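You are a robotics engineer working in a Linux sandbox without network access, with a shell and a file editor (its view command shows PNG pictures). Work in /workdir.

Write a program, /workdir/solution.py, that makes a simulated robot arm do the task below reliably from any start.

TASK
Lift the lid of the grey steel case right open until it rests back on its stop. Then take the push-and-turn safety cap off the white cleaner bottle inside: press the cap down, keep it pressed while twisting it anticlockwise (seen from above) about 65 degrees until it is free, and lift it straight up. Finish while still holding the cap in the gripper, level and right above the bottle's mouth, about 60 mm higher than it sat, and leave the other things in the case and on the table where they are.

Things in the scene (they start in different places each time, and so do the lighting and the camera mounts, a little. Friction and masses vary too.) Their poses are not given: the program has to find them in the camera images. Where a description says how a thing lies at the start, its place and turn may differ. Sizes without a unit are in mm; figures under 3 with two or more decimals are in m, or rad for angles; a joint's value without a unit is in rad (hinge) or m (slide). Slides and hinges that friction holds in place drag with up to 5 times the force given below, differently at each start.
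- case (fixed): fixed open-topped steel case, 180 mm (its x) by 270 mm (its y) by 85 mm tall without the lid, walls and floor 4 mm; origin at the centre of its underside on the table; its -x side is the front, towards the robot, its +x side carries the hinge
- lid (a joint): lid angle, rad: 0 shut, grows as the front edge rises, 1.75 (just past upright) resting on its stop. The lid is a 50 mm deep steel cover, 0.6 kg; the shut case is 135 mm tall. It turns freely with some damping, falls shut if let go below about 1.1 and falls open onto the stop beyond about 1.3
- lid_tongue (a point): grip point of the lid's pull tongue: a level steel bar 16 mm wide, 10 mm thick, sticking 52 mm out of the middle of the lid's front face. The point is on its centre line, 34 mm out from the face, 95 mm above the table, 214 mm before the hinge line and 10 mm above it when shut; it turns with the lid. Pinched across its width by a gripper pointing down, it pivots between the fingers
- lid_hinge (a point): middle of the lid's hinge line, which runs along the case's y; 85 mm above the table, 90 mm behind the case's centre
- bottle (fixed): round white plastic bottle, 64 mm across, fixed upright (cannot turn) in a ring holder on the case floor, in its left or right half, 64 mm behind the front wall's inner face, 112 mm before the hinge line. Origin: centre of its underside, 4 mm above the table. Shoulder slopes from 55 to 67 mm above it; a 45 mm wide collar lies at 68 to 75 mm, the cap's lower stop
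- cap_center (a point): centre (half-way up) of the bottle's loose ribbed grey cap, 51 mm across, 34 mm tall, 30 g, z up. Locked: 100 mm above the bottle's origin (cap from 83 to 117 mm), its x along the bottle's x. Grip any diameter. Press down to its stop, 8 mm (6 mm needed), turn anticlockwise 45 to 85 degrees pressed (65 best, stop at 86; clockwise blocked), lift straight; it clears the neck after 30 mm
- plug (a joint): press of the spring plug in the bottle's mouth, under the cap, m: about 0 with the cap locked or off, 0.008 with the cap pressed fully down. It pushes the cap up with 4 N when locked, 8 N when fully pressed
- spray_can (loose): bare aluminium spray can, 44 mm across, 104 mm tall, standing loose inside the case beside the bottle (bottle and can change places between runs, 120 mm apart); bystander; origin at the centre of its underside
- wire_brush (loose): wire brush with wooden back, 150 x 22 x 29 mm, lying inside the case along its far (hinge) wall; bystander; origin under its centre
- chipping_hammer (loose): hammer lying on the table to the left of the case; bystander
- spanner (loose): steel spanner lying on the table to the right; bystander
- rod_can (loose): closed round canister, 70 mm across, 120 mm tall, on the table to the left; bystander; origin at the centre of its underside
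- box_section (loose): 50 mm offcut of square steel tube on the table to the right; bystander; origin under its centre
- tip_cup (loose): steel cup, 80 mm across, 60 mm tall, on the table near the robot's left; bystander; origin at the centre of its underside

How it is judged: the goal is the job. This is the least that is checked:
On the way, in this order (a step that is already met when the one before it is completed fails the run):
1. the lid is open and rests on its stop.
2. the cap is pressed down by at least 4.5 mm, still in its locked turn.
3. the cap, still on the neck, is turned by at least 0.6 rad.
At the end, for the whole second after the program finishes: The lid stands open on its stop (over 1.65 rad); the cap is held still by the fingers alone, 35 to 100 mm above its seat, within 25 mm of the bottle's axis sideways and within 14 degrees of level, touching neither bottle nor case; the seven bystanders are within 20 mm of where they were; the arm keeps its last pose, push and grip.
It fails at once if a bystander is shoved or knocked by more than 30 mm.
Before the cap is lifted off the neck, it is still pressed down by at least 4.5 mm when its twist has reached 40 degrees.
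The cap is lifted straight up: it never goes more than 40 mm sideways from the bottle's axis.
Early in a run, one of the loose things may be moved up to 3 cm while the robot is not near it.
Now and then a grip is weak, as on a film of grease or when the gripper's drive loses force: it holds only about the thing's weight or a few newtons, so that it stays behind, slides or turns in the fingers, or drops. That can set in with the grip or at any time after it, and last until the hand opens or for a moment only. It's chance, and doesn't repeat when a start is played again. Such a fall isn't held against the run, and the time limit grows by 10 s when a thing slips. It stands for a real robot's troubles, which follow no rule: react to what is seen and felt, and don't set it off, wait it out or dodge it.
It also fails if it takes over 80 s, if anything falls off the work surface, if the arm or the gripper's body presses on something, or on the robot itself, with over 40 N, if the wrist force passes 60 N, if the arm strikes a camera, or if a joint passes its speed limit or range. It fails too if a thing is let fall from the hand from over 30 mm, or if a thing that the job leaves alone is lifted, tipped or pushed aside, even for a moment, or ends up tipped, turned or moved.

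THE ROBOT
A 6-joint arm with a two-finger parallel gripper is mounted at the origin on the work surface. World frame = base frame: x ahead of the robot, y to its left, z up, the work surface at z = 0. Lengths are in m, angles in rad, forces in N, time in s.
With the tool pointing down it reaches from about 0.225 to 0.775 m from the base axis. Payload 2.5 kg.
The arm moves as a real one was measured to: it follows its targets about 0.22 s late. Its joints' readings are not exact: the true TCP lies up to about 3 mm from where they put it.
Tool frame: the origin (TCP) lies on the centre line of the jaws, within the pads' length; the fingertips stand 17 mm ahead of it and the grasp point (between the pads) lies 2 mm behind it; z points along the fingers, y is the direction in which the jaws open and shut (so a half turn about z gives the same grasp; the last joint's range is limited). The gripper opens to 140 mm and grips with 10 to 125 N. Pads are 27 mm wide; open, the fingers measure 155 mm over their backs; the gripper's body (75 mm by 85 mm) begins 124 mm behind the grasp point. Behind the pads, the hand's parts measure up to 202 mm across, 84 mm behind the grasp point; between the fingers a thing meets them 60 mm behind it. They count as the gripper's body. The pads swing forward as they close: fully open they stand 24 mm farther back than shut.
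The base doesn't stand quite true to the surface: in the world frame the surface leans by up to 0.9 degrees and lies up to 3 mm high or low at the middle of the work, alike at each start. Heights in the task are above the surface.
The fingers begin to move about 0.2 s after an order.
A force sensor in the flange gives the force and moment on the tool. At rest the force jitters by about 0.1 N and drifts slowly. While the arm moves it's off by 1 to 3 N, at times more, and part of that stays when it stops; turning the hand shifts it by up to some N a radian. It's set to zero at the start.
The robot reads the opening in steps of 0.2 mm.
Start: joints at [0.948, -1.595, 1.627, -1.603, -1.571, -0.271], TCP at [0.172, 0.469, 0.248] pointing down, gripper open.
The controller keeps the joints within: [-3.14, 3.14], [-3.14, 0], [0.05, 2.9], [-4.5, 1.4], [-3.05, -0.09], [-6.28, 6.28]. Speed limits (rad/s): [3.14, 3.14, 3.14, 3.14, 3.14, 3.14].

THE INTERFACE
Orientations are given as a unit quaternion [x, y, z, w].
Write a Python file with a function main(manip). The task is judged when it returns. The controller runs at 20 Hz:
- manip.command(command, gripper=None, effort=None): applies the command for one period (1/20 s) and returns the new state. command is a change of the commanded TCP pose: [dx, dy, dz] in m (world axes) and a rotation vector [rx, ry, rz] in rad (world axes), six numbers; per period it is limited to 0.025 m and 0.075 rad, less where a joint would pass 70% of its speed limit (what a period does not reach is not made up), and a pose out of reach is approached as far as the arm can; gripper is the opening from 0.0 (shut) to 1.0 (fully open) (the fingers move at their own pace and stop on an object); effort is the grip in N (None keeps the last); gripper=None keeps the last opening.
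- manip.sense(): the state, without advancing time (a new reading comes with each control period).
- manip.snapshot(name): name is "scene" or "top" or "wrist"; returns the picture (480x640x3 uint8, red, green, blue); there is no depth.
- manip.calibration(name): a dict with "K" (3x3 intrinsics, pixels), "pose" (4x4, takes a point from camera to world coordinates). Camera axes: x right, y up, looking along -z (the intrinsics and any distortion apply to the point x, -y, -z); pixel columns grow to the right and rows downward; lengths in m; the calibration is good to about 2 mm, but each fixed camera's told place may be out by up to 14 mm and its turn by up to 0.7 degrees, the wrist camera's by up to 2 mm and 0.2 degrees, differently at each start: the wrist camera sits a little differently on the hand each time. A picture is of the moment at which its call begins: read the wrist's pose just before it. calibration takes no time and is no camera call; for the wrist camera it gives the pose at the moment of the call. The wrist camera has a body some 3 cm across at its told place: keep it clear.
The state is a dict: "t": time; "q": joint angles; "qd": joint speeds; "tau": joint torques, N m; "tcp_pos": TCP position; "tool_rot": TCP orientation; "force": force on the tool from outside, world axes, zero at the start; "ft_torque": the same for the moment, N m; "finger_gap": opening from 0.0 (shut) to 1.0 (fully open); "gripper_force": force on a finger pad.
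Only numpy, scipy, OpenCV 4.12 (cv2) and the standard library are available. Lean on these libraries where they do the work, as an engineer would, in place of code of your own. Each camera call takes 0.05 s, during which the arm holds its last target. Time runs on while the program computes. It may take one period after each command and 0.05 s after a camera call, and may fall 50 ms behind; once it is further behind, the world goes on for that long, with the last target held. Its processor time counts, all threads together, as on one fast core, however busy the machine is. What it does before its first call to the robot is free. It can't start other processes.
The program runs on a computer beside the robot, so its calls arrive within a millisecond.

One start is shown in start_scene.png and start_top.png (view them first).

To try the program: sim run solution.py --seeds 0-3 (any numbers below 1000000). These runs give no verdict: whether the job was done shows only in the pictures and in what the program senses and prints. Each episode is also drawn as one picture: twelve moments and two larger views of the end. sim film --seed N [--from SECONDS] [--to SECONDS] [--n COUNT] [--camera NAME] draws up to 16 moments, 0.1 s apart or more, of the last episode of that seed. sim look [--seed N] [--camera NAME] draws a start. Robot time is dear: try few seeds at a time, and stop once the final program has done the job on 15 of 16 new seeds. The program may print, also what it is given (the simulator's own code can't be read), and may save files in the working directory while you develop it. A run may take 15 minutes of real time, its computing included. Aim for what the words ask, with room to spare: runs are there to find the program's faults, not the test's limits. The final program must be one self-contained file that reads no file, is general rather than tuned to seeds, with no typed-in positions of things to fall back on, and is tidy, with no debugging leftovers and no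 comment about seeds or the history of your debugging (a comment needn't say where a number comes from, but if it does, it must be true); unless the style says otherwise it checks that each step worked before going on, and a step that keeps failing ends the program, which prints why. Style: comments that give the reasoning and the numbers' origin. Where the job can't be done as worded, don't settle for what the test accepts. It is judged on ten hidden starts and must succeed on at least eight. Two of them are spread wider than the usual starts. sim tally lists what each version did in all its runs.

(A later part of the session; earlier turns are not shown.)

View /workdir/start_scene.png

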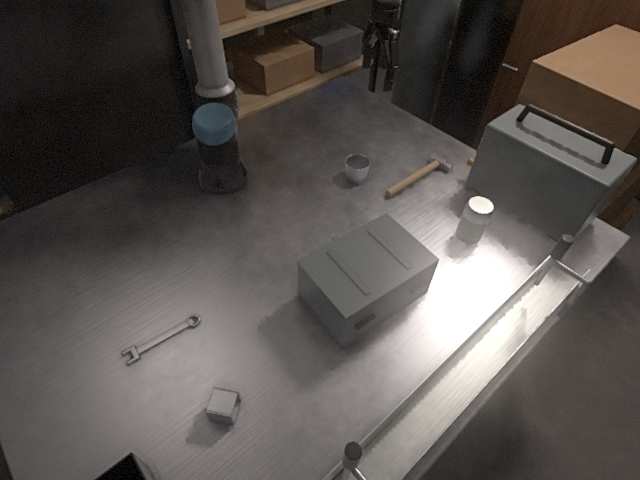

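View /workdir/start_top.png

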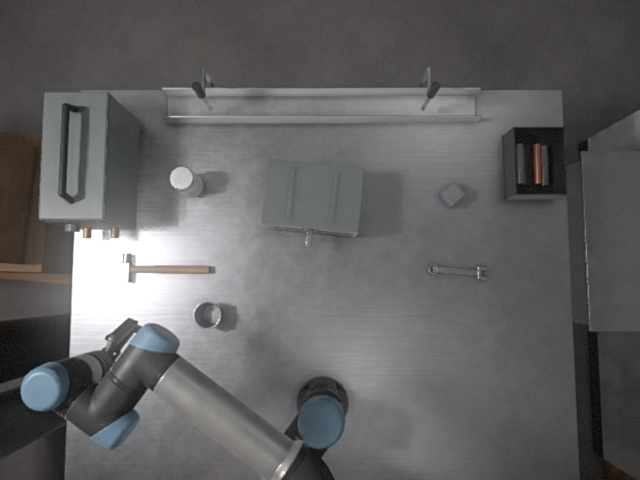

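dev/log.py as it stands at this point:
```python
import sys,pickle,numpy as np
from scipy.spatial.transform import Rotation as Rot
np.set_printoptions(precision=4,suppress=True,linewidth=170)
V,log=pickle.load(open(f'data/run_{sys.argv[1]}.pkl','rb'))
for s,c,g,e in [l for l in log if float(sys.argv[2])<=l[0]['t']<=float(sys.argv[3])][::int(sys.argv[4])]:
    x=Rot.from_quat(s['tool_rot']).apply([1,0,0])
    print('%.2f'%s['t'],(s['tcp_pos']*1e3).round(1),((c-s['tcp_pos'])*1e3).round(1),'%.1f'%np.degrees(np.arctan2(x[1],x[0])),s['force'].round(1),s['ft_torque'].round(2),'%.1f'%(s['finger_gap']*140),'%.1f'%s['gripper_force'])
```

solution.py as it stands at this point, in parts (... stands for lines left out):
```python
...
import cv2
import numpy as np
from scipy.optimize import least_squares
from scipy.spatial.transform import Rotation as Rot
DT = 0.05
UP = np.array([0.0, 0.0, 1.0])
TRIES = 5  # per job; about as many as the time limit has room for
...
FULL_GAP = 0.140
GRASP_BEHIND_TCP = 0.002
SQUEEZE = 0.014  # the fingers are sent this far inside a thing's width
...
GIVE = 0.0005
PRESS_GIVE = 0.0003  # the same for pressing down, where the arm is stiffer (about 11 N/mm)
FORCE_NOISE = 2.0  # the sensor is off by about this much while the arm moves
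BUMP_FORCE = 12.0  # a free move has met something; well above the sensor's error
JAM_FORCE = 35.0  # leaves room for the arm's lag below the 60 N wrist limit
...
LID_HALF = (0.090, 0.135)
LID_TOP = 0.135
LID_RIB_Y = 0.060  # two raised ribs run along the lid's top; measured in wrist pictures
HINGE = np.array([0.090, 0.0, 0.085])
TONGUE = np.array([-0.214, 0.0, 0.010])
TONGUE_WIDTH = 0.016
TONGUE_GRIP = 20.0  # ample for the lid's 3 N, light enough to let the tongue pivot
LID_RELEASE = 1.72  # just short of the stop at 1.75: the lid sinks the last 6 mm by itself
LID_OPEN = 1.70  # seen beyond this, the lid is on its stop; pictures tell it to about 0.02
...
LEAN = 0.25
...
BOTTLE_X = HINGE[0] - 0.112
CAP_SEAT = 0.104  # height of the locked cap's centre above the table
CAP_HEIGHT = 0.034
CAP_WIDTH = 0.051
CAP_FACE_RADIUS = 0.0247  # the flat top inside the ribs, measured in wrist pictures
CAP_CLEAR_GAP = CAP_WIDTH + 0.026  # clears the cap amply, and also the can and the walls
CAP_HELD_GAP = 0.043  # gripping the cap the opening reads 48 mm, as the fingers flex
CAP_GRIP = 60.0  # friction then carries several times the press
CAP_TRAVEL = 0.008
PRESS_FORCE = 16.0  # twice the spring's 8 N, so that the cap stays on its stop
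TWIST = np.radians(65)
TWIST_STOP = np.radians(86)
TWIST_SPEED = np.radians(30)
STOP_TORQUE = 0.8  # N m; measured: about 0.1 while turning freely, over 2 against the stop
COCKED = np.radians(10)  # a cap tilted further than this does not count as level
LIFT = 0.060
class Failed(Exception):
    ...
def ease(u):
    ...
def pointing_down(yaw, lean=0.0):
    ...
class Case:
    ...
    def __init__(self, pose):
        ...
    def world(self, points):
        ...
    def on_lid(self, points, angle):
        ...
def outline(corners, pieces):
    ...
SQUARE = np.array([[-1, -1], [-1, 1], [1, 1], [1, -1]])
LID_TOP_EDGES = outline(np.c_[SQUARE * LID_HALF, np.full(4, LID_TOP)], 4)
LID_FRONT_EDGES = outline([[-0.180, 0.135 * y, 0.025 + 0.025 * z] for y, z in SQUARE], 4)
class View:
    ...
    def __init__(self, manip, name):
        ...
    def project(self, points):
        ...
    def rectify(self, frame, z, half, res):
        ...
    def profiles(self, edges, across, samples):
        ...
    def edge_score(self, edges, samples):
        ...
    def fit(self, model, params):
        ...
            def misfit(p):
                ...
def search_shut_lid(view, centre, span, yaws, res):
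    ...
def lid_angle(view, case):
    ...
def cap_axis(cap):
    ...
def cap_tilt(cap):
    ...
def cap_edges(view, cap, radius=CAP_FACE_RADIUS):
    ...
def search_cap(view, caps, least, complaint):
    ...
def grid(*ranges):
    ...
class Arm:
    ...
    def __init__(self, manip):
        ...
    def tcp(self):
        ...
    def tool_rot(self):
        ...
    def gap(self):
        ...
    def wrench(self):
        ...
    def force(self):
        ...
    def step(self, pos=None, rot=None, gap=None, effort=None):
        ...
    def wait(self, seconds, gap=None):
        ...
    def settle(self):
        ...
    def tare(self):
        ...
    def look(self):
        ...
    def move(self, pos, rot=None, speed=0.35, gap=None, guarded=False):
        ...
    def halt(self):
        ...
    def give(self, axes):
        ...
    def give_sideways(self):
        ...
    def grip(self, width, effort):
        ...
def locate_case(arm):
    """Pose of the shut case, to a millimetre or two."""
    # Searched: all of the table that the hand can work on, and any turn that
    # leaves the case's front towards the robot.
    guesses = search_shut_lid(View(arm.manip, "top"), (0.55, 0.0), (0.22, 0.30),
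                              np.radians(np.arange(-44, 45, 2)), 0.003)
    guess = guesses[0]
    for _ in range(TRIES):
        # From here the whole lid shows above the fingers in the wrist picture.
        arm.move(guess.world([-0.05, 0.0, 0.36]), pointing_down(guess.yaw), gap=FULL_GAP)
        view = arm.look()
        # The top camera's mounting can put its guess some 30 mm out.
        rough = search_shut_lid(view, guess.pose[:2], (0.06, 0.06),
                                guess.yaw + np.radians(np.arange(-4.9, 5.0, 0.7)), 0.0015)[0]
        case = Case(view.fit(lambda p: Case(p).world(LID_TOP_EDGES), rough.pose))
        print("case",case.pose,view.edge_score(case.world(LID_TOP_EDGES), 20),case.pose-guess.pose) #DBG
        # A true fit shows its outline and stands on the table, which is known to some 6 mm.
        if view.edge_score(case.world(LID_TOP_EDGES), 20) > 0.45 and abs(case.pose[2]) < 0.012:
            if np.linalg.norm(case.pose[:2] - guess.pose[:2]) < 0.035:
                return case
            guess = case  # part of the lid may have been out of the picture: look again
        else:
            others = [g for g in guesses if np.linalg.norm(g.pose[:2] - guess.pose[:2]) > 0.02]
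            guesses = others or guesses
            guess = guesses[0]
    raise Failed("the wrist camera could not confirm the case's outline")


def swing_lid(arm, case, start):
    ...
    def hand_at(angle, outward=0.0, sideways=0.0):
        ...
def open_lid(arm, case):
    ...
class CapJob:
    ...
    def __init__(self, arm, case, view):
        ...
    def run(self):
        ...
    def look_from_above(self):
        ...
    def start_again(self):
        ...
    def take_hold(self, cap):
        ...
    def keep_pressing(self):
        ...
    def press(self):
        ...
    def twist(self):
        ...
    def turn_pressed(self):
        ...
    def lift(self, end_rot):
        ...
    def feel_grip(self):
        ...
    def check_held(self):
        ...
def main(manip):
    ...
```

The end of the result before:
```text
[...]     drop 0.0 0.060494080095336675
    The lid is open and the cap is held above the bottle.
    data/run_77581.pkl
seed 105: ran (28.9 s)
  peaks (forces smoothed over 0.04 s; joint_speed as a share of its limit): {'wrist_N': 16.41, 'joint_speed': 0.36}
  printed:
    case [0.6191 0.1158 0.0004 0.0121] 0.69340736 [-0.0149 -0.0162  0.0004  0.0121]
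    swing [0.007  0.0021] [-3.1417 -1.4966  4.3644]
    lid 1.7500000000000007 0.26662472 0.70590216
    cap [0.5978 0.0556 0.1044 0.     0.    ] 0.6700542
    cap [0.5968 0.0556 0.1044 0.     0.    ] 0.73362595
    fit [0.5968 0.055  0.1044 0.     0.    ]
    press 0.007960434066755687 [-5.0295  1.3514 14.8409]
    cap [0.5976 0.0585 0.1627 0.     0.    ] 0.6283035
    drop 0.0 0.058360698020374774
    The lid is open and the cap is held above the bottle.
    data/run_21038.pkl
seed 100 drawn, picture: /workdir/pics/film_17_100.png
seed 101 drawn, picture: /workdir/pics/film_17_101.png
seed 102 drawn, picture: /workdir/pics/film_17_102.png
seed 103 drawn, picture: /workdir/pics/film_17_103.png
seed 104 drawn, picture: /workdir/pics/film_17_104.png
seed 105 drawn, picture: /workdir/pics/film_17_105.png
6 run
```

```bash
cd /workdir; sed -i 's/np.arange(-4.9, 5.0, 0.7)/np.arange(-7.0, 7.1, 0.7)/' solution.py; cp solution.py dev/sol_dbg.py; sed -i '/#DBG/d' solution.py
mk(){ (cat dev/sol_dbg.py dev/rec.py; echo "FAULTS=$1"; cat dev/inj.py) > dev/t.py; }
mk "[('swing_lid',1,7.3,24,.6),('lift',1,2.6,54,.3)]"; sim run dev/t.py --seeds 18
mk "[('swing_lid',1,7.5,24,.6),('lift',1,2.3,54,.3),('lift',2,1.9,54,.3)]"; sim run dev/t.py --seeds 19; cat solution.py
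```

```text
seed 18: ran (56.85 s, 0.1 s of it while the program computed)
  peaks (forces smoothed over 0.04 s; joint_speed as a share of its limit): {'wrist_N': 17.75, 'joint_speed': 0.42}
  printed:
    case [ 0.6233  0.0088  0.0029 -0.1981] 0.7560593 [ 0.0031 -0.0039  0.0029  0.0114]
      > swing_lid 3.3
      ! fault ('swing_lid', 1, 7.3, 24, 0.6) 10.6
    lid 1.1 0.17729451 0.5249357
    lid 1.1 0.18302725 0.533783
    lid 1.1 0.18676591 0.5323146
    lid 1.1 0.18560532 0.53208476
    lid 1.1 0.18508364 0.52663445
    lid 1.1 0.1833764 0.52926064
    Lid at 1.10 rad: the tongue slipped out of the fingers.
      > swing_lid 16.2
    swing [0.0006 0.0008] [-1.3518 -1.4738  2.3787]
    lid 1.7300000000000006 0.17859608 0.7353858
    cap [0.6131 0.07   0.1069 0.     0.    ] 0.66381264
    cap [0.6151 0.073  0.1069 0.     0.    ] 0.6423294
    fit [0.6151 0.0719 0.1069 0.     0.    ]
      > press 29.5
    Cap: the fingers slid down the cap instead of pressing it.
      > start_again 31.3
    cap [0.6151 0.0719 0.1089 0.     0.    ] 0.6144123
    again [-0.0003  0.0006 -0.0022  0.0005 -0.0018]
      > press 36.4
    press 0.007954251233307494 [-3.7634  0.3709 14.2081]
      > twist 38.6
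      > lift 41.1
      ! fault ('lift', 1, 2.6, 54, 0.3) 43.75
    Cap: the grip lost its force.
      > start_again 44.2
    cap [ 0.6075  0.0719  0.1049 -0.5    -0.    ] 0.6473266
    again [-0.0076 -0.0003 -0.0019 -0.4833  0.0047]
      > lift 51.7
    cap [ 0.6151  0.0719  0.1649  0.     -0.    ] 0.53230304
    drop 0.0 0.05796601147653625
    The lid is open and the cap is held above the bottle.
    data/run_35142.pkl
seed 18 drawn, picture: /workdir/pics/film_18_18.png
1 run
seed 19: ran (58.18 s, 0.23 s of it while the program computed)
  peaks (forces smoothed over 0.04 s; joint_speed as a share of its limit): {'wrist_N': 17.22, 'joint_speed': 0.34}
  printed:
    case [ 0.5652  0.0915 -0.0005 -0.2136] 0.663044 [-0.0089 -0.0109 -0.0005 -0.0391]
      > swing_lid 2.9
      ! fault ('swing_lid', 1, 7.5, 24, 0.6) 10.35
    lid 1.2100000000000002 0.16146539 0.6876727
    lid 1.2100000000000002 0.15121189 0.68185514
    lid 1.2100000000000002 0.17803155 0.6827782
    lid 1.2100000000000002 0.1674884 0.6903979
    lid 1.2100000000000002 0.14288327 0.68519986
    lid 1.2100000000000002 0.18449505 0.67795336
    Lid at 1.21 rad: the tongue slipped out of the fingers.
      > swing_lid 16.1
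    swing [0.0015 0.    ] [-1.7865 -1.2589  3.159 ]
    lid 1.7500000000000007 0.28613794 0.60373557
    cap [0.5565 0.1548 0.1035 0.     0.    ] 0.7165468
    cap [0.5575 0.1538 0.1035 0.     0.    ] 0.51194906
    fit [0.5582 0.1545 0.1035 0.     0.    ]
      > press 29.1
    press 0.0076829972409794695 [-4.8386 -2.3599 14.7129]
      > twist 30.8
      > lift 33.4
      ! fault ('lift', 1, 2.3, 54, 0.3) 35.7
    Cap: the cap slipped out of the fingers.
      > start_again 36.4
    cap [0.5615 0.1562 0.0955 0.2    0.1   ] 0.5437373
    again [0.0051 0.0003 0.0029 0.2868 0.0374]
      > lift 43.6
      ! fault ('lift', 2, 1.9, 54, 0.3) 45.58
    Cap: the cap slipped out of the fingers.
      > start_again 46.7
    cap [ 0.5567  0.1632  0.1095 -0.1     0.6   ] 0.42137864
    again [-0.0014  0.012   0.0051 -0.091   0.3927]
      > lift 53.3
    cap [ 0.5586  0.1565  0.1614  0.     -0.    ] 0.406987
    drop 0.0 0.057944891876030954
    The lid is open and the cap is held above the bottle.
    data/run_67301.pkl
seed 19 drawn, picture: /workdir/pics/film_19_19.png
1 run
"""Open the steel case, then take the push-and-turn cap off the bottle in it.

1. The top camera finds the shut lid roughly; the wrist camera fits its outline.
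2. The hand pinches the tongue and carries it along its arc to the stop.
3. The wrist camera checks the lid's angle and finds the cap.
4. The hand grips the cap, presses, twists and lifts it.

Everything is grey on grey under changing light, so things are found by fitting
their known outlines to edges, never by colour. The arm is stiff (measured: about
6 N/mm) and pictures are good to some 2 mm only, so whenever the hand holds
something that is guided it gives way to the force it feels. Each step is checked
by touch or by sight, and is done again from a fresh look if it did not work.

Units are m, rad, N and s. Sizes come from the task's text unless marked otherwise.
"""
import cv2
import numpy as np
from scipy.optimize import least_squares
from scipy.spatial.transform import Rotation as Rot

DT = 0.05
UP = np.array([0.0, 0.0, 1.0])
TRIES = 5  # per job; about as many as the time limit has room for

# The hand.
FULL_GAP = 0.140
GRASP_BEHIND_TCP = 0.002
SQUEEZE = 0.014  # the fingers are sent this far inside a thing's width
# Speed of giving way, per newton. With 6 N/mm the loop crosses over at 3 rad/s,
# where the arm's 0.22 s lag costs under 40 degrees of phase: no ringing.
GIVE = 0.0005
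PRESS_GIVE = 0.0003  # the same for pressing down, where the arm is stiffer (about 11 N/mm)
FORCE_NOISE = 2.0  # the sensor is off by about this much while the arm moves
BUMP_FORCE = 12.0  # a free move has met something; well above the sensor's error
JAM_FORCE = 35.0  # leaves room for the arm's lag below the 60 N wrist limit

# The case, in its own frame; points on the lid are relative to the hinge.
LID_HALF = (0.090, 0.135)
LID_TOP = 0.135
LID_RIB_Y = 0.060  # two raised ribs run along the lid's top; measured in wrist pictures
HINGE = np.array([0.090, 0.0, 0.085])
TONGUE = np.array([-0.214, 0.0, 0.010])
TONGUE_WIDTH = 0.016
TONGUE_GRIP = 20.0  # ample for the lid's 3 N, light enough to let the tongue pivot
LID_RELEASE = 1.72  # just short of the stop at 1.75: the lid sinks the last 6 mm by itself
LID_OPEN = 1.70  # seen beyond this, the lid is on its stop; pictures tell it to about 0.02
# The hand leans back by this share of the lid's angle. At the stop that is 25
# degrees and brings the wrist 0.14 m nearer the base, so far cases stay in reach.
LEAN = 0.25

# The cap.
BOTTLE_X = HINGE[0] - 0.112
CAP_SEAT = 0.104  # height of the locked cap's centre above the table
CAP_HEIGHT = 0.034
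CAP_WIDTH = 0.051
CAP_FACE_RADIUS = 0.0247  # the flat top inside the ribs, measured in wrist pictures
CAP_CLEAR_GAP = CAP_WIDTH + 0.026  # clears the cap amply, and also the can and the walls
CAP_HELD_GAP = 0.043  # gripping the cap the opening reads 48 mm, as the fingers flex
CAP_GRIP = 60.0  # friction then carries several times the press
CAP_TRAVEL = 0.008
PRESS_FORCE = 16.0  # twice the spring's 8 N, so that the cap stays on its stop
TWIST = np.radians(65)
TWIST_STOP = np.radians(86)
TWIST_SPEED = np.radians(30)
STOP_TORQUE = 0.8  # N m; measured: about 0.1 while turning freely, over 2 against the stop
COCKED = np.radians(10)  # a cap tilted further than this does not count as level
LIFT = 0.060


class Failed(Exception):
    """A step did not work; the text says what was seen or felt."""


def ease(u):
    """Smooth 0..1 ramp; its top speed is 1.5 times the mean."""
    return u * u * (3 - 2 * u)


def pointing_down(yaw, lean=0.0):
    """Tool orientation with the camera on the `yaw` side and the wrist leaning away from it."""
    return Rot.from_euler("xyz", [np.pi, -lean, yaw])


class Case:
    """The case's pose: x, y, z of its origin, and its yaw."""

    def __init__(self, pose):
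        self.pose = np.array(pose, float)
        self.yaw = self.pose[3]
        self.axes = Rot.from_euler("z", self.yaw).as_matrix()

    def world(self, points):
        return np.asarray(points) @ self.axes.T + self.pose[:3]

    def on_lid(self, points, angle):
        return self.world(HINGE + np.asarray(points) @ Rot.from_euler("y", angle).as_matrix().T)


# ------------------------------------------------------------------ seeing

def outline(corners, pieces):
    """A closed polygon as an array of edges (start, end), each side cut into pieces."""
    sides = np.linspace(corners, np.roll(corners, -1, axis=0), pieces + 1, axis=1)
    return np.stack([sides[:, :-1], sides[:, 1:]], axis=2).reshape(-1, 2, 3)


SQUARE = np.array([[-1, -1], [-1, 1], [1, 1], [1, -1]])
LID_TOP_EDGES = outline(np.c_[SQUARE * LID_HALF, np.full(4, LID_TOP)], 4)
LID_FRONT_EDGES = outline([[-0.180, 0.135 * y, 0.025 + 0.025 * z] for y, z in SQUARE], 4)


class View:
    """One picture and the camera that took it."""

    def __init__(self, manip, name):
        calibration = manip.calibration(name)
        self.K, self.pose = np.array(calibration["K"]), np.array(calibration["pose"])
        # The inside of the case is dark and noisy, so two exposures are averaged.
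        picture = np.mean([manip.snapshot(name) for _ in range(2)], axis=0, dtype=np.float32)
        # In the logarithm an edge is as strong in shadow as in light; the 10 tames dark noise.
        self.image = np.log(picture + 10)

    def project(self, points):
        c = (np.asarray(points) - self.pose[:3, 3]) @ self.pose[:3, :3]
        return c[..., :2] * [1, -1] / -c[..., 2:] * np.diag(self.K)[:2] + self.K[:2, 2]

    def rectify(self, frame, z, half, res):
        """The level plane at height z around `frame`: rows along its x, columns along its y."""
        rows, cols = (np.asarray(half) / res).astype(int)
        pixels = np.float32((SQUARE + 1) * [cols, rows])
        plane = np.c_[(pixels[:, ::-1] - [rows, cols]) * res, np.full(4, z)]
        warp = cv2.getPerspectiveTransform(pixels, np.float32(self.project(frame.world(plane))))
        return cv2.warpPerspective(self.image, warp, (2 * cols + 1, 2 * rows + 1),
                                   flags=cv2.INTER_LINEAR | cv2.WARP_INVERSE_MAP,
                                   borderMode=cv2.BORDER_REPLICATE)

    def profiles(self, edges, across, samples):
        """Colour at pixel offsets `across` each edge, averaged along it; also the edges' normals."""
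        ends = self.project(edges)
        along = ends[..., 1, :] - ends[..., 0, :]
        normal = along[..., ::-1] * [-1, 1] / np.linalg.norm(along, axis=-1, keepdims=True)
        shares = (np.arange(samples) + 0.5) / samples
        points = ends[..., :1, :] + shares[:, None] * along[..., None, :]
        grid = points[..., None, :] + np.asarray(across)[:, None] * normal[..., None, None, :]
        colours = cv2.remap(self.image, np.float32(grid.reshape(len(grid), -1, 2)), None,
                            cv2.INTER_LINEAR, borderMode=cv2.BORDER_REPLICATE)
        return colours.reshape(*grid.shape[:-1], 3).mean(axis=-3), normal

    def edge_score(self, edges, samples):
        """0..1 for how plainly an outline shows; a step of 6 % in brightness scores one half.

        The score saturates so that one glaring edge cannot outvote several faint ones.
        """
        sides, _ = self.profiles(edges, [-2.0, 2.0], samples)
        step = np.abs(sides[..., 1, :] - sides[..., 0, :]).mean(axis=-1)
        return (step / (step + 0.06)).mean(axis=-1)

    def fit(self, model, params):
        """The parameters that put the outline model(params) onto the nearest edges."""
        for reach in (6, 4, 3):
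            across = np.arange(-reach - 1.5, reach + 1.6, 0.5)
            profile, normal = self.profiles(model(params), across, 30)
            summed = profile[:, :-2] + profile[:, 1:-1] + profile[:, 2:]
            step = np.linalg.norm(summed[:, 4:] - summed[:, :-4], axis=2)
            shift = across[3:-3][step.argmax(axis=1)]
            found = self.project(model(params)).mean(axis=1) + shift[:, None] * normal

            def misfit(p):
                return ((self.project(model(p)).mean(axis=1) - found) * normal).sum(axis=1)

            # The robust loss discounts edges lost to shadows or the table's brush marks.
            params = least_squares(misfit, params, loss="cauchy", f_scale=0.7, x_scale="jac").x
        return params


def search_shut_lid(view, centre, span, yaws, res):
    """Try the lid's rectangle at every place and yaw; the best place for each yaw, best first."""
    hx, hy, rib = (round(size / res) for size in (*LID_HALF, LID_RIB_Y))
    run = int(0.03 / res) | 1  # gradients are averaged over 30 mm, which cancels noise
    found = []
    for yaw in yaws:
        frame = Case([*centre, 0.0, yaw])
        flat = view.rectify(frame, LID_TOP, np.add(span, LID_HALF), res)
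        maps = []
        for dx, dy, short, long in ((0, 1, (run, 1), (2 * hy - run, 1)),
                                    (1, 0, (1, run), (1, 2 * hx - run))):
            slope = np.abs(cv2.blur(cv2.Sobel(flat, cv2.CV_32F, dx, dy, scale=1 / 8), short))
            slope = cv2.transform(slope, np.full((1, 3), 1 / 3))
            maps.append(cv2.blur(slope / (slope + 0.012), long))
        ex, ey = maps
        ribs = cv2.dilate(ey, np.ones((1, int(0.015 / res) | 1)))[hx:-hx]
        # A product, so that all four sides and both ribs must show: the case's shadow has fewer.
        score = (ex[:-2 * hx, hy:-hy] * ex[2 * hx:, hy:-hy]
                 * ey[hx:-hx, :-2 * hy] * ey[hx:-hx, 2 * hy:]
                 * np.sqrt(ribs[:, hy - rib:-hy - rib] * ribs[:, hy + rib:rib - hy]))
        _, best, _, (col, row) = cv2.minMaxLoc(score)
        offset = (np.array([row, col]) - np.array(score.shape) // 2) * res
        found.append((best, Case([*frame.world([*offset, 0.0]), yaw])))
    return [case for _, case in sorted(found, key=lambda f: -f[0])]


def lid_angle(view, case):
    """The lid is either shut or raised past about 1.1; take whichever the picture shows best."""
    angles = np.r_[0.0, np.arange(1.0, 1.85, 0.01)]
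    outlines = [case.world(LID_TOP_EDGES)] + [case.on_lid(LID_FRONT_EDGES, a) for a in angles[1:]]
    # A product over the four sides, so that one side lying on some other edge counts for little.
    score = view.edge_score(np.reshape(outlines, (len(angles), 4, -1, 2, 3)), 16).prod(axis=1)
    return angles[score.argmax()]


def cap_axis(cap):
    """A cap's pose is five numbers: its centre, then the slope of its axis in x and y."""
    axis = np.insert(cap[..., 3:], 2, 1.0, axis=-1)
    return axis / np.linalg.norm(axis, axis=-1, keepdims=True)


def cap_tilt(cap):
    return np.arctan(np.linalg.norm(cap[3:]))


def cap_edges(view, cap, radius=CAP_FACE_RADIUS):
    """24 edges round the cap's top, then 8 along its skirt's lower edge on the camera's side."""
    centre, axis = cap[..., :3], cap_axis(cap)
    side = np.cross(axis, view.pose[:3, 3] - centre)
    side /= np.linalg.norm(side, axis=-1, keepdims=True)
    frame = np.stack([np.cross(side, axis), side, axis], axis=-2)
    turns = np.radians(np.arange(-60, 300, 15))
    circle = outline(np.c_[np.cos(turns), np.sin(turns), np.zeros(24)], 1)
    half = CAP_HEIGHT / 2 * UP
    edges = np.r_[radius * circle + half, CAP_WIDTH / 2 * circle[:8] - half]
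    return centre[..., None, None, :] + edges @ frame[..., None, :, :]


def search_cap(view, caps, least, complaint):
    """The one of the poses `caps` that best fits the picture; fails if it scores under `least`.

    The cap is a sharp outline round a blank face. In wrist pictures it scores about 0.65
    in good light, and down to about 0.35 in the shade of the hand.
< truncated lines 320-421 >
....clip(push, -FORCE_NOISE, FORCE_NOISE))

    def give_sideways(self):
        return np.r_[self.give(np.eye(3)[:2]), 0.0]

    def grip(self, width, effort):
        """Close slowly and give way, so the hand centres itself on a thing that cannot move."""
        self.settle()
        self.tare()
        # Stopping short of shut keeps the fingers from snapping at a thing that slips out.
        shut = width - SQUEEZE
        gaps = np.r_[np.arange(self.gap, shut, -0.002), np.full(10, shut)]
        for gap in gaps:
            self.step(self.pos + self.give_sideways(), gap=gap, effort=effort)
        if abs(self.gap - width) > 0.007:
            raise Failed(f"the fingers closed to {self.gap * 1e3:.0f} mm, not {width * 1e3:.0f} mm")


# ------------------------------------------------------------------ the lid

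def locate_case(arm):
    """Pose of the shut case, to a millimetre or two."""
    # Searched: all of the table that the hand can work on, and any turn that
    # leaves the case's front towards the robot.
    guesses = search_shut_lid(View(arm.manip, "top"), (0.55, 0.0), (0.22, 0.30),
                              np.radians(np.arange(-44, 45, 2)), 0.003)
    guess = guesses[0]
    for _ in range(TRIES):
        # From here the whole lid shows above the fingers in the wrist picture.
        arm.move(guess.world([-0.05, 0.0, 0.36]), pointing_down(guess.yaw), gap=FULL_GAP)
        view = arm.look()
        # The top camera's mounting can put its guess some 30 mm out.
        rough = search_shut_lid(view, guess.pose[:2], (0.06, 0.06),
                                guess.yaw + np.radians(np.arange(-7.0, 7.1, 0.7)), 0.0015)[0]
        case = Case(view.fit(lambda p: Case(p).world(LID_TOP_EDGES), rough.pose))
        # A true fit shows its outline and stands on the table, which is known to some 6 mm.
        if view.edge_score(case.world(LID_TOP_EDGES), 20) > 0.45 and abs(case.pose[2]) < 0.012:
            if np.linalg.norm(case.pose[:2] - guess.pose[:2]) < 0.035:
                return case
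            guess = case  # part of the lid may have been out of the picture: look again
        else:
            others = [g for g in guesses if np.linalg.norm(g.pose[:2] - guess.pose[:2]) > 0.02]
            guesses = others or guesses
            guess = guesses[0]
    raise Failed("the wrist camera could not confirm the case's outline")


def swing_lid(arm, case, start):
    """Pinch the tongue at lid angle `start` and carry it to the stop."""
    def hand_at(angle, outward=0.0, sideways=0.0):
        rot = pointing_down(case.yaw, LEAN * angle)
        point = case.on_lid(TONGUE + [-outward, sideways, 0.0], angle)
        return point + rot.apply([0.0, 0.0, GRASP_BEHIND_TCP]), rot

    pos, rot = hand_at(start)
    arm.move(pos - rot.apply([0.0, 0.0, 0.07]), rot, gap=TONGUE_WIDTH + 0.028)
    arm.move(pos, speed=0.12, guarded=True)
    arm.grip(TONGUE_WIDTH, TONGUE_GRIP)

    # The tongue does not pivot exactly about the grip point, and the case's pose is
    # not exact: the arc's radius and its place along the hinge follow the force.
    offset = np.array([0.0, (arm.pos - pos) @ case.axes[:, 1]])
    steps = int(max(1.5, 2.8 * (LID_RELEASE - start)) / DT)  # 0.12 m/s at the fastest
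    for angle in start + (LID_RELEASE - start) * ease(np.linspace(0, 1, steps)):
        radial = arm.tcp - case.world(HINGE)
        offset += arm.give(np.array([radial / np.linalg.norm(radial), case.axes[:, 1]]))
        arm.step(*hand_at(angle, *offset))
        if arm.gap < TONGUE_WIDTH / 2:
            raise Failed("the tongue slipped out of the fingers")
    arm.settle()


def open_lid(arm, case):
    """Open the lid onto its stop; returns a picture of the open case."""
    angle = 0.0
    for _ in range(TRIES):
        trouble = "the lid is not on its stop"
        try:
            swing_lid(arm, case, angle)
        except Failed as failure:
            trouble = str(failure)
        arm.wait(0.5, gap=0.06)
        arm.move(arm.pos - arm.rot.apply([0.0, 0.0, 0.06]), speed=0.2)
        # Outside the lid's sweep, with both the raised lid and the case's inside in view.
        arm.move(case.world([-0.03, 0.0, 0.35]), pointing_down(case.yaw, LEAN * LID_RELEASE),
                 gap=FULL_GAP)
        for _ in range(6):
            view = arm.look()
            angle = lid_angle(view, case)
            if angle == 0.0 or angle > LID_OPEN:
                break
            arm.wait(0.3)  # a lid that was lost half way may still be falling
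        if angle > LID_OPEN:
            return view
        print(f"Lid at {angle:.2f} rad: {trouble}.")
    raise Failed(f"the lid would not open in {TRIES} tries: {trouble}")


# ------------------------------------------------------------------ the cap

class CapJob:
    """Takes the cap off, remembering between tries how far it has been turned."""

    def __init__(self, arm, case, view):
        self.arm, self.case = arm, case
        self.turned = 0.0
        self.untouched = True  # never yet twisted
        self.grip_height = None  # of the TCP when it gripped; None while the hand is empty
        self.cap_over_tcp = 0.0
        # The twist is shared about the case's x, so the hand's wide side stays off the lid.
        self.start_rot = pointing_down(case.yaw - TWIST / 2)

        # The bottle may stand anywhere across the case; the can's top is no such disc.
        places = grid(BOTTLE_X + np.arange(-0.008, 0.009, 0.002), np.arange(-0.1, 0.1, 0.002), CAP_SEAT)
        caps = np.pad(case.world(places), ((0, 0), (0, 2)))
        self.seat = search_cap(view, caps, 0.35, "no cap is to be seen in the open case")
        # A close look, turned as the hand will grip, so that the arm's own errors cancel.
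        view = self.look_from_above()
        near = np.arange(-0.009, 0.0091, 0.001)
        rough = search_cap(view, self.seat + grid(near, near, 0, 0, 0), 0.25,
                           "the cap does not show from close by")
        xy = view.fit(lambda p: cap_edges(view, np.r_[p, rough[2:]]), rough[:2])
        self.seat = np.r_[xy, rough[2:]]  # pose of the locked cap

    def run(self):
        for attempt in range(TRIES):
            cap = self.start_again() if attempt else self.seat
            try:
                end_rot = self.take_hold(cap)
                # Only a free cap can sit cocked. The opening reaches 20 degrees either way.
                if end_rot is None and abs(self.turned - TWIST) > np.radians(5):
                    self.press()
                    self.twist()
                self.lift(end_rot)
                self.check_held()
                return
            except Failed as failure:
                trouble = str(failure)
                print(f"Cap: {trouble}.")
        raise Failed(f"the cap would not come off in {TRIES} tries: {trouble}")

    def look_from_above(self):
        self.arm.move(self.seat[:3] + 0.062 * UP, self.start_rot, speed=0.25, gap=CAP_CLEAR_GAP)
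        return self.arm.look()

    def start_again(self):
        """Set the cap back on the neck if it is still in the hand, let go and see how it sits."""
        arm = self.arm
        if self.grip_height is not None:
            while arm.gap > CAP_HELD_GAP and arm.pos[2] > self.grip_height:
                arm.step(arm.pos + arm.give_sideways() - 0.025 * DT * UP)
                if arm.force[2] > 3.0:  # it has come to rest
                    arm.halt()
                    break
        self.grip_height = None
        arm.wait(0.5, gap=CAP_CLEAR_GAP)
        view = self.look_from_above()
        # Part-turned, the cap stays low. Free, it may rest anywhere up the 30 mm neck, and
        # may have rocked over about the middle of its lower edge (seen: by 26 degrees).
        may_be_free = self.turned > np.radians(35)
        slopes = np.arange(-0.7, 0.71, 0.1) if may_be_free else 0.0
        caps = self.seat + grid(0, 0, np.arange(-CAP_TRAVEL, 0.033, 0.002), slopes, slopes)
        caps[:, :2] += CAP_HEIGHT / 2 * cap_axis(caps)[:, :2]
        rough = search_cap(view, caps, 0.25, "the cap has fallen off the bottle")
        cap = view.fit(lambda p: cap_edges(view, p), rough)
        if may_be_free and cap_tilt(cap) > COCKED / 2:
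            return cap
        return np.r_[cap[:3], 0.0, 0.0]

    def take_hold(self, cap):
        """Grip the cap. For a cocked one, returns the hand's orientation that will make it level."""
        arm = self.arm
        rot, end_rot = self.start_rot, None
        if cap_tilt(cap) > 0:
            # The hand tilts with the cap, but never towards the lid: it then grips the
            # cap askew between the pads and leans back afterwards.
            towards_lid = np.arctan(cap[3:] @ self.case.axes[:2, 0])
            end_rot = pointing_down(self.case.yaw, max(0.0, towards_lid))
            rot = Rot.align_vectors([cap_axis(cap)], [UP])[0] * end_rot
            arm.move(cap[:3] - rot.apply([0.0, 0.0, 0.055]), rot, guarded=True)
        arm.move(cap[:3] + rot.apply([0.0, 0.0, GRASP_BEHIND_TCP]), speed=0.1, guarded=True)
        arm.grip(CAP_WIDTH, CAP_GRIP)
        self.grip_height = arm.tcp[2]
        self.cap_over_tcp = cap[2] - arm.tcp[2]
        return end_rot

    def keep_pressing(self):
        """This period's move: towards the press force downwards, towards no force sideways."""
        return self.arm.give_sideways() + PRESS_GIVE * DT * (self.arm.force[2] - PRESS_FORCE) * UP

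    def press(self):
        """Push the cap down until its stop is felt, and check that it went its whole way."""
        arm = self.arm
        # A part-turned cap is already held part of the way down by its track.
        needed = 0.006 if self.untouched else 0.0
        stop_height = self.seat[2] - CAP_TRAVEL - self.cap_over_tcp
        for _ in range(round(5.0 / DT)):
            # Over the spring's travel, go faster than the force loop alone would.
            on_spring = arm.pos[2] > stop_height + 0.001 and arm.force[2] < 9.0
            arm.step(arm.pos + self.keep_pressing() - on_spring * 0.005 * DT * UP)
            depth = self.grip_height - arm.tcp[2]
            if depth > CAP_TRAVEL + 0.003:
                arm.halt()
                raise Failed("the fingers slid down the cap instead of pressing it")
            if arm.force[2] > PRESS_FORCE - 2.0 and depth > needed:
                # The stop tells the cap's height better than a picture does.
                self.cap_over_tcp = self.seat[2] - CAP_TRAVEL - arm.tcp[2]
                return
        raise Failed(f"the cap went down only {depth * 1e3:.1f} mm")

    def twist(self):
        """Turn the pressed cap to the middle of its opening."""
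        self.untouched = False
        if not self.turn_pressed():
            self.turn_pressed()  # back from the end stop, which lies past the opening

    def turn_pressed(self):
        """Turn from `turned` to TWIST, pressing all the while; False if the end stop comes first."""
        arm = self.arm
        start, height, torque, before = arm.tool_rot, arm.tcp[2], arm.wrench[5], self.turned
        lead, goal = (arm.rot * start.inv()).as_rotvec()[2], TWIST - before
        ramp = np.linspace(lead, goal, int(abs(goal - lead) / (TWIST_SPEED * DT)) + 2)
        base = Rot.from_rotvec(-lead * UP) * arm.rot
        for angle in np.r_[ramp[1:], np.full(7, goal)]:  # the tail lets the arm catch up
            arm.step(arm.pos + self.keep_pressing(), Rot.from_rotvec(angle * UP) * base)
            # A grip too weak to turn the cap cannot press it either, so a slip shows at
            # once: the push falls below the spring's 8 N, or the hand sinks.
            if arm.force[2] < 8.0 or arm.tcp[2] < height - 0.0015:
                arm.halt()
                raise Failed("the cap slid in the fingers while being turned")
            self.turned = min(before + (arm.tool_rot * start.inv()).as_rotvec()[2], TWIST_STOP)
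            if goal > 0 and torque - arm.wrench[5] > STOP_TORQUE:
                self.turned = TWIST_STOP
                return False
        return True

    def lift(self, end_rot):
        """Straight up; a cap gripped cocked is then levelled and centred over the mouth."""
        arm = self.arm
        goal = self.seat[2] + LIFT - self.cap_over_tcp
        while arm.pos[2] < goal:
            # Slowly where the lugs would catch if the cap were not free.
            speed = 0.015 if arm.pos[2] < self.grip_height + 0.008 else 0.04
            arm.step(arm.pos + arm.give_sideways() + speed * DT * UP)
            if arm.force[2] < -8.0:
                arm.halt()
                self.turned = 0.0  # how far it got is unknown; the twist's end stop will tell
                raise Failed("the cap is still locked")
            self.feel_grip()
        if end_rot is not None:
            arm.move(np.r_[self.seat[:2], goal], end_rot)

    def feel_grip(self):
        if self.arm.gap < CAP_HELD_GAP:
            raise Failed("the cap slipped out of the fingers")
        if self.arm.state["gripper_force"] < CAP_GRIP / 2:
            raise Failed("the grip lost its force")

    def check_held(self):
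        """The cap's 0.3 N cannot be felt, so look whether it is up, level and still."""
        arm = self.arm
        view = arm.look()
        self.feel_grip()
        # Between the pads the cap can slide and pivot about the jaws' line. It may
        # also seem 2 mm to either side, by the camera's mounting.
        jaws = arm.tool_rot.apply([0.0, 1.0, 0.0])
        freedoms = np.array([[*UP, 0, 0], [0, 0, 0, jaws[1], -jaws[0]], [*jaws, 0, 0]])
        moves = grid(np.arange(-0.028, 0.009, 0.002), np.arange(-0.6, 0.61, 0.06), [-0.002, 0, 0.002])
        caps = np.r_[arm.tcp + self.cap_over_tcp * UP, 0.0, 0.0] + moves @ freedoms
        cap = search_cap(view, caps, 0.2, "the cap does not show between the fingers")
        if cap[2] - self.seat[2] < LIFT - 0.010:  # this view tells heights to about 4 mm
            raise Failed("the cap has slid down in the fingers")
        if cap_tilt(cap) > COCKED:
            raise Failed("the cap has pivoted in the fingers")

        # At which height does the same outline show in a second picture, 0.3 s later?
        arm.wait(0.15)
        later = arm.look()
        drops = np.arange(-0.002, 0.0101, 0.0005)
        across = np.arange(-4.0, 4.1)
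        before, _ = view.profiles(cap_edges(view, cap), across, 8)
        after, _ = later.profiles(cap_edges(view, cap - np.outer(drops, freedoms[0])), across, 8)
        drop = drops[((after - before) ** 2).sum(axis=(1, 2, 3)).argmin()]
        if drop > 0.0007:
            raise Failed("the cap is sliding in the fingers")
        self.feel_grip()


def main(manip):
    arm = Arm(manip)
    try:
        case = locate_case(arm)
        view = open_lid(arm, case)
        CapJob(arm, case, view).run()
    except Failed as failure:
        print(f"Giving up: {failure}.")
    else:
        print("The lid is open and the cap is held above the bottle.")
```

```bash
cd /workdir; python3 dev/log.py 35142 29.2 31.6 3; python3 - <<'E'
s=open('solution.py').read()
def rep(a,b):
    global s
    assert s.count(a)==1,a
    s=s.replace(a,b)
rep('''        grid = points[..., None, :] +''','''        pixels = points[..., None, :] +''')
rep("np.float32(grid.reshape(len(grid), -1, 2))","np.float32(pixels.reshape(len(pixels), -1, 2))")
rep("*grid.shape[:-1]","*pixels.shape[:-1]")
rep("np.arange(1.0, 1.85, 0.01)","np.arange(0.85, 1.85, 0.01)")
rep("(seen: by 26 degrees).","by some 30 degrees.")
rep("# Only a free cap can sit cocked. The opening reaches 20 degrees either way.","# A cocked cap is free already, and so is one that was turned all the way before.")
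rep("# At which height does the same outline show in a second picture, 0.3 s later?","# Find the same outline in a second picture, about 0.3 s later. One step of\n        # 0.5 mm is under half a pixel, so only a drop of two steps or more counts.")
rep("# The top camera's mounting can put its guess some 30 mm out.","# The top camera's mounting (14 mm, 0.7 degrees) can put its guess some 30 mm out.")
rep('''        places = grid(BOTTLE_X + np.arange(-0.008, 0.009, 0.002), np.arange(-0.1, 0.1, 0.002), CAP_SEAT)
''','''        places = grid(BOTTLE_X + np.arange(-0.008, 0.009, 0.002),
                      np.arange(-0.1, 0.1, 0.002), CAP_SEAT)
''')
rep("if arm.force[2] < -8.0:","if arm.force[2] < -8.0:  # a free cap comes off with next to no pull")
rep('''    def look_from_above(self):
''','''    def look_from_above(self):
        """A picture from right over the bottle, the fingertips some 30 mm above the cap."""
''')
open('solution.py','w').write(s)
E
python3 -m pyflakes solution.py 2>/dev/null; grep -n "print\|DBG\|seed" solution.py; sed -n 228,335p solution.py
```

View /workdir/pics/film_19_19.png

```text
29.20 [615.1  71.9 105.1] [-0.1  0.  -0.2] -43.9 [ 5.7  0.3 -0.6] [-0.02 -0.03 -0.25] 49.3 18.3
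29.35 [615.1  71.9 104.9] [-0.  0. -0.] -43.8 [5.9 0.3 0.2] [-0.01 -0.01 -0.2 ] 50.2 0.5
29.50 [615.1  71.9 105. ] [-0.  0. -0.] -43.8 [5.7 0.3 0.1] [-0.   -0.01 -0.21] 50.2 0.5
29.65 [615.1  71.9 104.9] [-0.  0. -1.] -43.8 [5.7 0.4 0.5] [-0.02  0.01 -0.21] 50.2 0.5
29.80 [615.1  71.9 104.3] [-0.   0.  -1.8] -43.8 [5.7 0.2 0.3] [-0.    0.01 -0.2 ] 50.2 0.5
29.95 [615.1  71.9 103. ] [-0.  0. -2.] -43.8 [6.  0.2 0.4] [-0.02 -0.   -0.2 ] 50.2 0.5
30.10 [615.1  71.9 101.6] [-0.   0.  -2.1] -43.8 [5.8 0.2 0. ] [-0.01 -0.01 -0.21] 50.2 0.5
30.25 [615.1  71.9 100.2] [-0.   0.  -2.1] -43.8 [6.3 0.3 0.5] [ 0.01  0.   -0.22] 50.2 0.5
30.40 [615.1  71.9  98.7] [ 0.  -0.  -1.6] -43.8 [5.6 0.3 0.1] [ 0.   -0.02 -0.2 ] 50.2 0.5
30.55 [615.1  71.9  97.6] [ 0.  -0.  -1.2] -43.8 [ 5.8  0.5 -0. ] [-0.01 -0.01 -0.21] 50.2 0.5
30.70 [615.1  71.9  96.7] [-0.   0.  -1.1] -43.8 [5.7 0.7 0.2] [-0.   -0.02 -0.2 ] 50.2 0.5
30.85 [615.1  71.9  96. ] [-0.   0.  -1.1] -43.8 [5.7 0.6 0.4] [ 0.02 -0.01 -0.2 ] 50.2 0.5
31.00 [615.1  71.9  95.2] [ 0. -0. -1.] -43.8 [5.6 0.2 0.2] [-0.   -0.01 -0.21] 50.2 0.5
31.15 [615.1  71.9  94.5] [-0.  0. -1.] -43.8 [ 5.3 -0.4  0.8] [ 0.02 -0.01 -0.19] 50.2 0.5
31.30 [615.1  71.9  93.8] [-0.  0. -1.] -43.8 [ 5.5 -0.2  0.7] [ 0.02 -0.02 -0.2 ] 50.2 0.5
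31.45 [615.1  72.   93.4] [ 0.  -0.   0.4] -43.8 [ 5.6 -0.3  0.3] [ 0.02 -0.03 -0.2 ] 50.2 0.5
31.60 [615.1  71.9  93.7] [ 0.  -0.   0.2] -43.8 [ 5.5 -0.3  0.4] [ 0.01 -0.01 -0.2 ] 60.1 0.0
434:        print(f"Lid at {angle:.2f} rad: {trouble}.")
479:                print(f"Cap: {trouble}.")
638:        print(f"Giving up: {failure}.")
640:        print("The lid is open and the cap is held above the bottle.")
    circle = outline(np.c_[np.cos(turns), np.sin(turns), np.zeros(24)], 1)
    half = CAP_HEIGHT / 2 * UP
    edges = np.r_[radius * circle + half, CAP_WIDTH / 2 * circle[:8] - half]
    return centre[..., None, None, :] + edges @ frame[..., None, :, :]


def search_cap(view, caps, least, complaint):
    """The one of the poses `caps` that best fits the picture; fails if it scores under `least`.

    The cap is a sharp outline round a blank face. In wrist pictures it scores about 0.65
    in good light, and down to about 0.35 in the shade of the hand.
    """
    face = cap_edges(view, caps, 0.75 * CAP_FACE_RADIUS)[:, :24:2]
    score = view.edge_score(cap_edges(view, caps), 3) - view.edge_score(face, 3)
    if score.max() < least:
        raise Failed(complaint)
    return caps[score.argmax()]


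def grid(*ranges):
    """Every combination of the ranges' values, one to a row."""
    return np.stack(np.meshgrid(*ranges), axis=-1).reshape(-1, len(ranges))


# ------------------------------------------------------------------ moving

class Arm:
    """Keeps the commanded pose (`pos`, `rot`), since the controller takes only changes of it."""

    def __init__(self, manip):
        self.manip = manip
        self.state = manip.sense()
        self.pos, self.rot = self.tcp, self.tool_rot
        self.zero = np.zeros(6)

    @property
    def tcp(self):
        return np.array(self.state["tcp_pos"])

    @property
    def tool_rot(self):
        return Rot.from_quat(self.state["tool_rot"])

    @property
    def gap(self):
        return self.state["finger_gap"] * FULL_GAP

    @property
    def wrench(self):
        return np.r_[self.state["force"], self.state["ft_torque"]] - self.zero

    @property
    def force(self):
        return self.wrench[:3]

    def step(self, pos=None, rot=None, gap=None, effort=None):
        pos = self.pos if pos is None else pos
        rot = self.rot if rot is None else rot
        change = np.r_[pos - self.pos, (rot * self.rot.inv()).as_rotvec()]
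        self.state = self.manip.command(change, None if gap is None else gap / FULL_GAP, effort)
        self.pos, self.rot = pos, rot

    def wait(self, seconds, gap=None):
        for _ in range(round(seconds / DT)):
            self.step(gap=gap)

    def settle(self):
        """Wait until the lagging arm has arrived, for a second at most."""
        for _ in range(20):
            self.step()
            if np.abs(self.state["qd"]).max() < 0.004:
                break

    def tare(self):
        """Zero the force sensor, which keeps an offset from every move."""
        readings = []
        for _ in range(4):
            self.step()
            readings.append(self.wrench)
        self.zero = self.zero + np.mean(readings, axis=0)

    def look(self):
        """A wrist picture, taken at rest."""
        self.settle()
        return View(self.manip, "wrist")

    def move(self, pos, rot=None, speed=0.35, gap=None, guarded=False):
        """Straight move. Its speeds stay within the controller's, so no command is cut short."""
        start, start_rot, start_force = self.pos, self.rot, self.force
        turn = np.zeros(3) if rot is None else (rot * start_rot.inv()).as_rotvec()
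        seconds = 1.5 * max(np.linalg.norm(pos - start) / speed, np.linalg.norm(turn) / 1.0, 0.3)
        for u in ease(np.linspace(0, 1, int(seconds / DT) + 2)[1:]):
            self.step(start + u * (pos - start), Rot.from_rotvec(u * turn) * start_rot, gap)
            if guarded and np.linalg.norm(self.force - start_force) > BUMP_FORCE:
                self.halt()
                raise Failed("the hand bumped into something on its way in")

    def halt(self):
        """Take the target back to where the arm really is, which drops any load."""
        pos, rot = self.tcp, self.tool_rot
        back = (rot * self.rot.inv()).as_rotvec()
        steps = int(max(np.linalg.norm(pos - self.pos) / 0.02, np.linalg.norm(back) / 0.06)) + 1
        for left in range(steps, 0, -1):
            self.step(self.pos + (pos - self.pos) / left, Rot.from_rotvec(back / steps) * self.rot)

    def give(self, axes):
        """How far to give way in this period along each of `axes` (rows)."""
        if np.linalg.norm(self.force) > JAM_FORCE:
```

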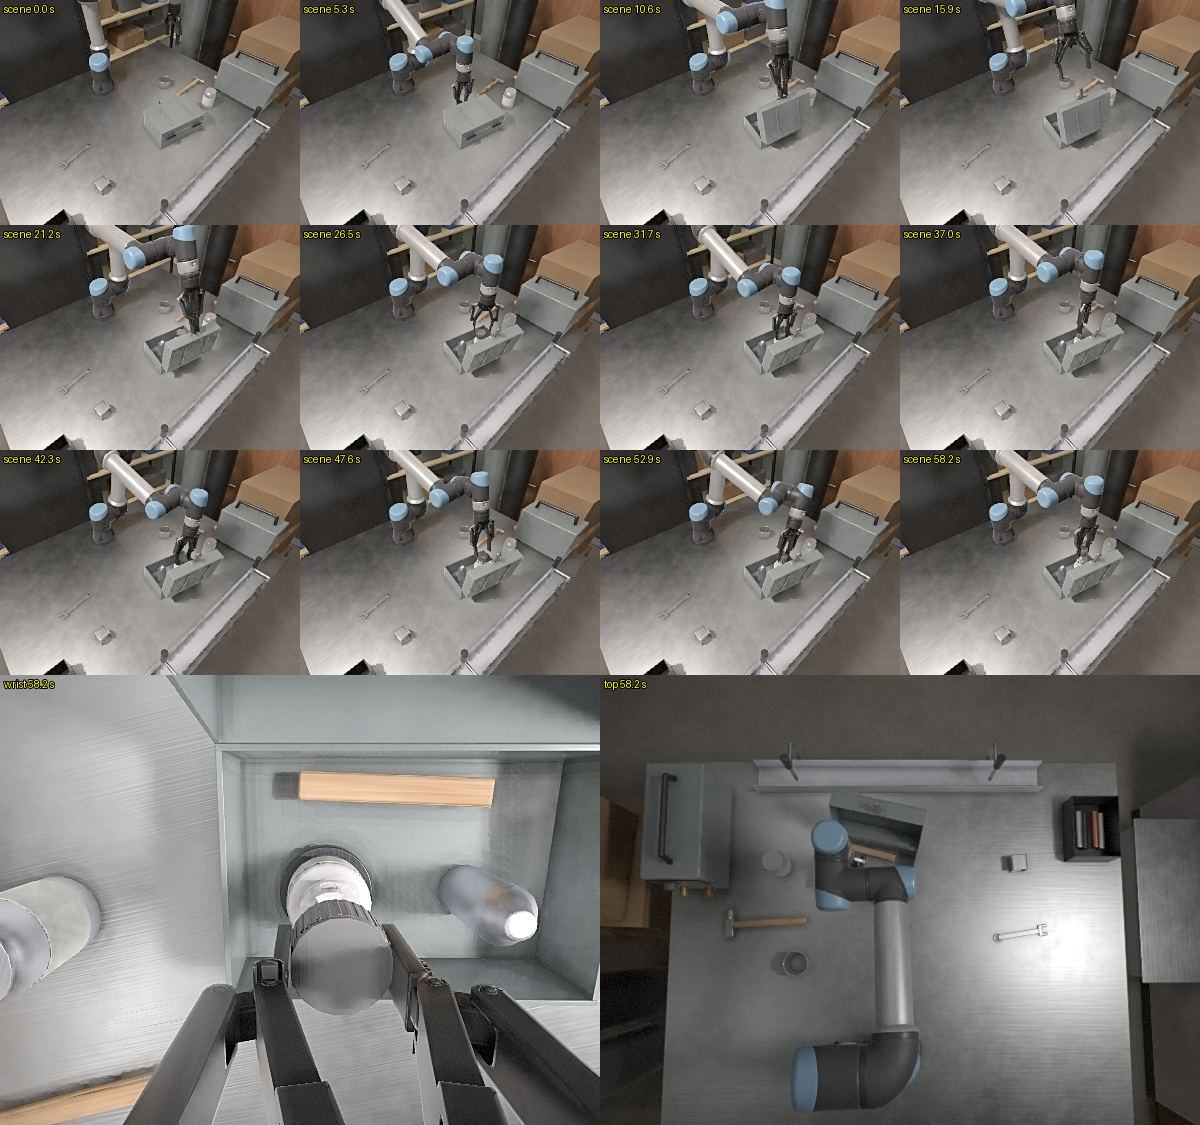

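```bash
cd /workdir; sim run solution.py --seeds 2000-2007
```

```text
seed 2000: ran (40.37 s, 0.12 s of it while the program computed)
  peaks (forces smoothed over 0.04 s; joint_speed as a share of its limit): {'wrist_N': 16.77, 'joint_speed': 0.33}
  printed:
    Cap: the cap has pivoted in the fingers.
    The lid is open and the cap is held above the bottle.
seed 2001: ran (29.15 s)
  peaks (forces smoothed over 0.04 s; joint_speed as a share of its limit): {'wrist_N': 21.19, 'joint_speed': 0.31}
  printed:
    The lid is open and the cap is held above the bottle.
seed 2002: ran (28.55 s)
  peaks (forces smoothed over 0.04 s; joint_speed as a share of its limit): {'wrist_N': 17.21, 'joint_speed': 0.33}
  printed:
    The lid is open and the cap is held above the bottle.
seed 2003: ran (35.95 s)
  peaks (forces smoothed over 0.04 s; joint_speed as a share of its limit): {'wrist_N': 17.44, 'joint_speed': 0.32}
  printed:
    Cap: the fingers slid down the cap instead of pressing it.
    The lid is open and the cap is held above the bottle.
seed 2004: ran (29.5 s)
  peaks (forces smoothed over 0.04 s; joint_speed as a share of its limit): {'wrist_N': 16.54, 'joint_speed': 0.32}
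  printed:
    The lid is open and the cap is held above the bottle.
seed 2005: ran (29.0 s)
  peaks (forces smoothed over 0.04 s; joint_speed as a share of its limit): {'wrist_N': 17.0, 'joint_speed': 0.31}
  printed:
    The lid is open and the cap is held above the bottle.
seed 2006: ran (29.35 s)
  peaks (forces smoothed over 0.04 s; joint_speed as a share of its limit): {'wrist_N': 17.69, 'joint_speed': 0.34}
  printed:
    The lid is open and the cap is held above the bottle.
seed 2007: ran (35.9 s)
  peaks (forces smoothed over 0.04 s; joint_speed as a share of its limit): {'wrist_N': 16.85, 'joint_speed': 0.32}
  printed:
    Cap: the fingers slid down the cap instead of pressing it.
    The lid is open and the cap is held above the bottle.
seed 2000 drawn, picture: /workdir/pics/film_27_2000.png
seed 2001 drawn, picture: /workdir/pics/film_27_2001.png
seed 2002 drawn, picture: /workdir/pics/film_27_2002.png
seed 2003 drawn, picture: /workdir/pics/film_27_2003.png
seed 2004 drawn, picture: /workdir/pics/film_27_2004.png
seed 2005 drawn, picture: /workdir/pics/film_27_2005.png
seed 2006 drawn, picture: /workdir/pics/film_27_2006.png
seed 2007 drawn, picture: /workdir/pics/film_27_2007.png
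8 run
```

```bash
cd /workdir; sim film --seed 2000 --from 24 --to 40 --n 16 --camera wrist
```

```text
picture: /workdir/pics/part_0_2000.png
```

View /workdir/pics/part_0_2000.png

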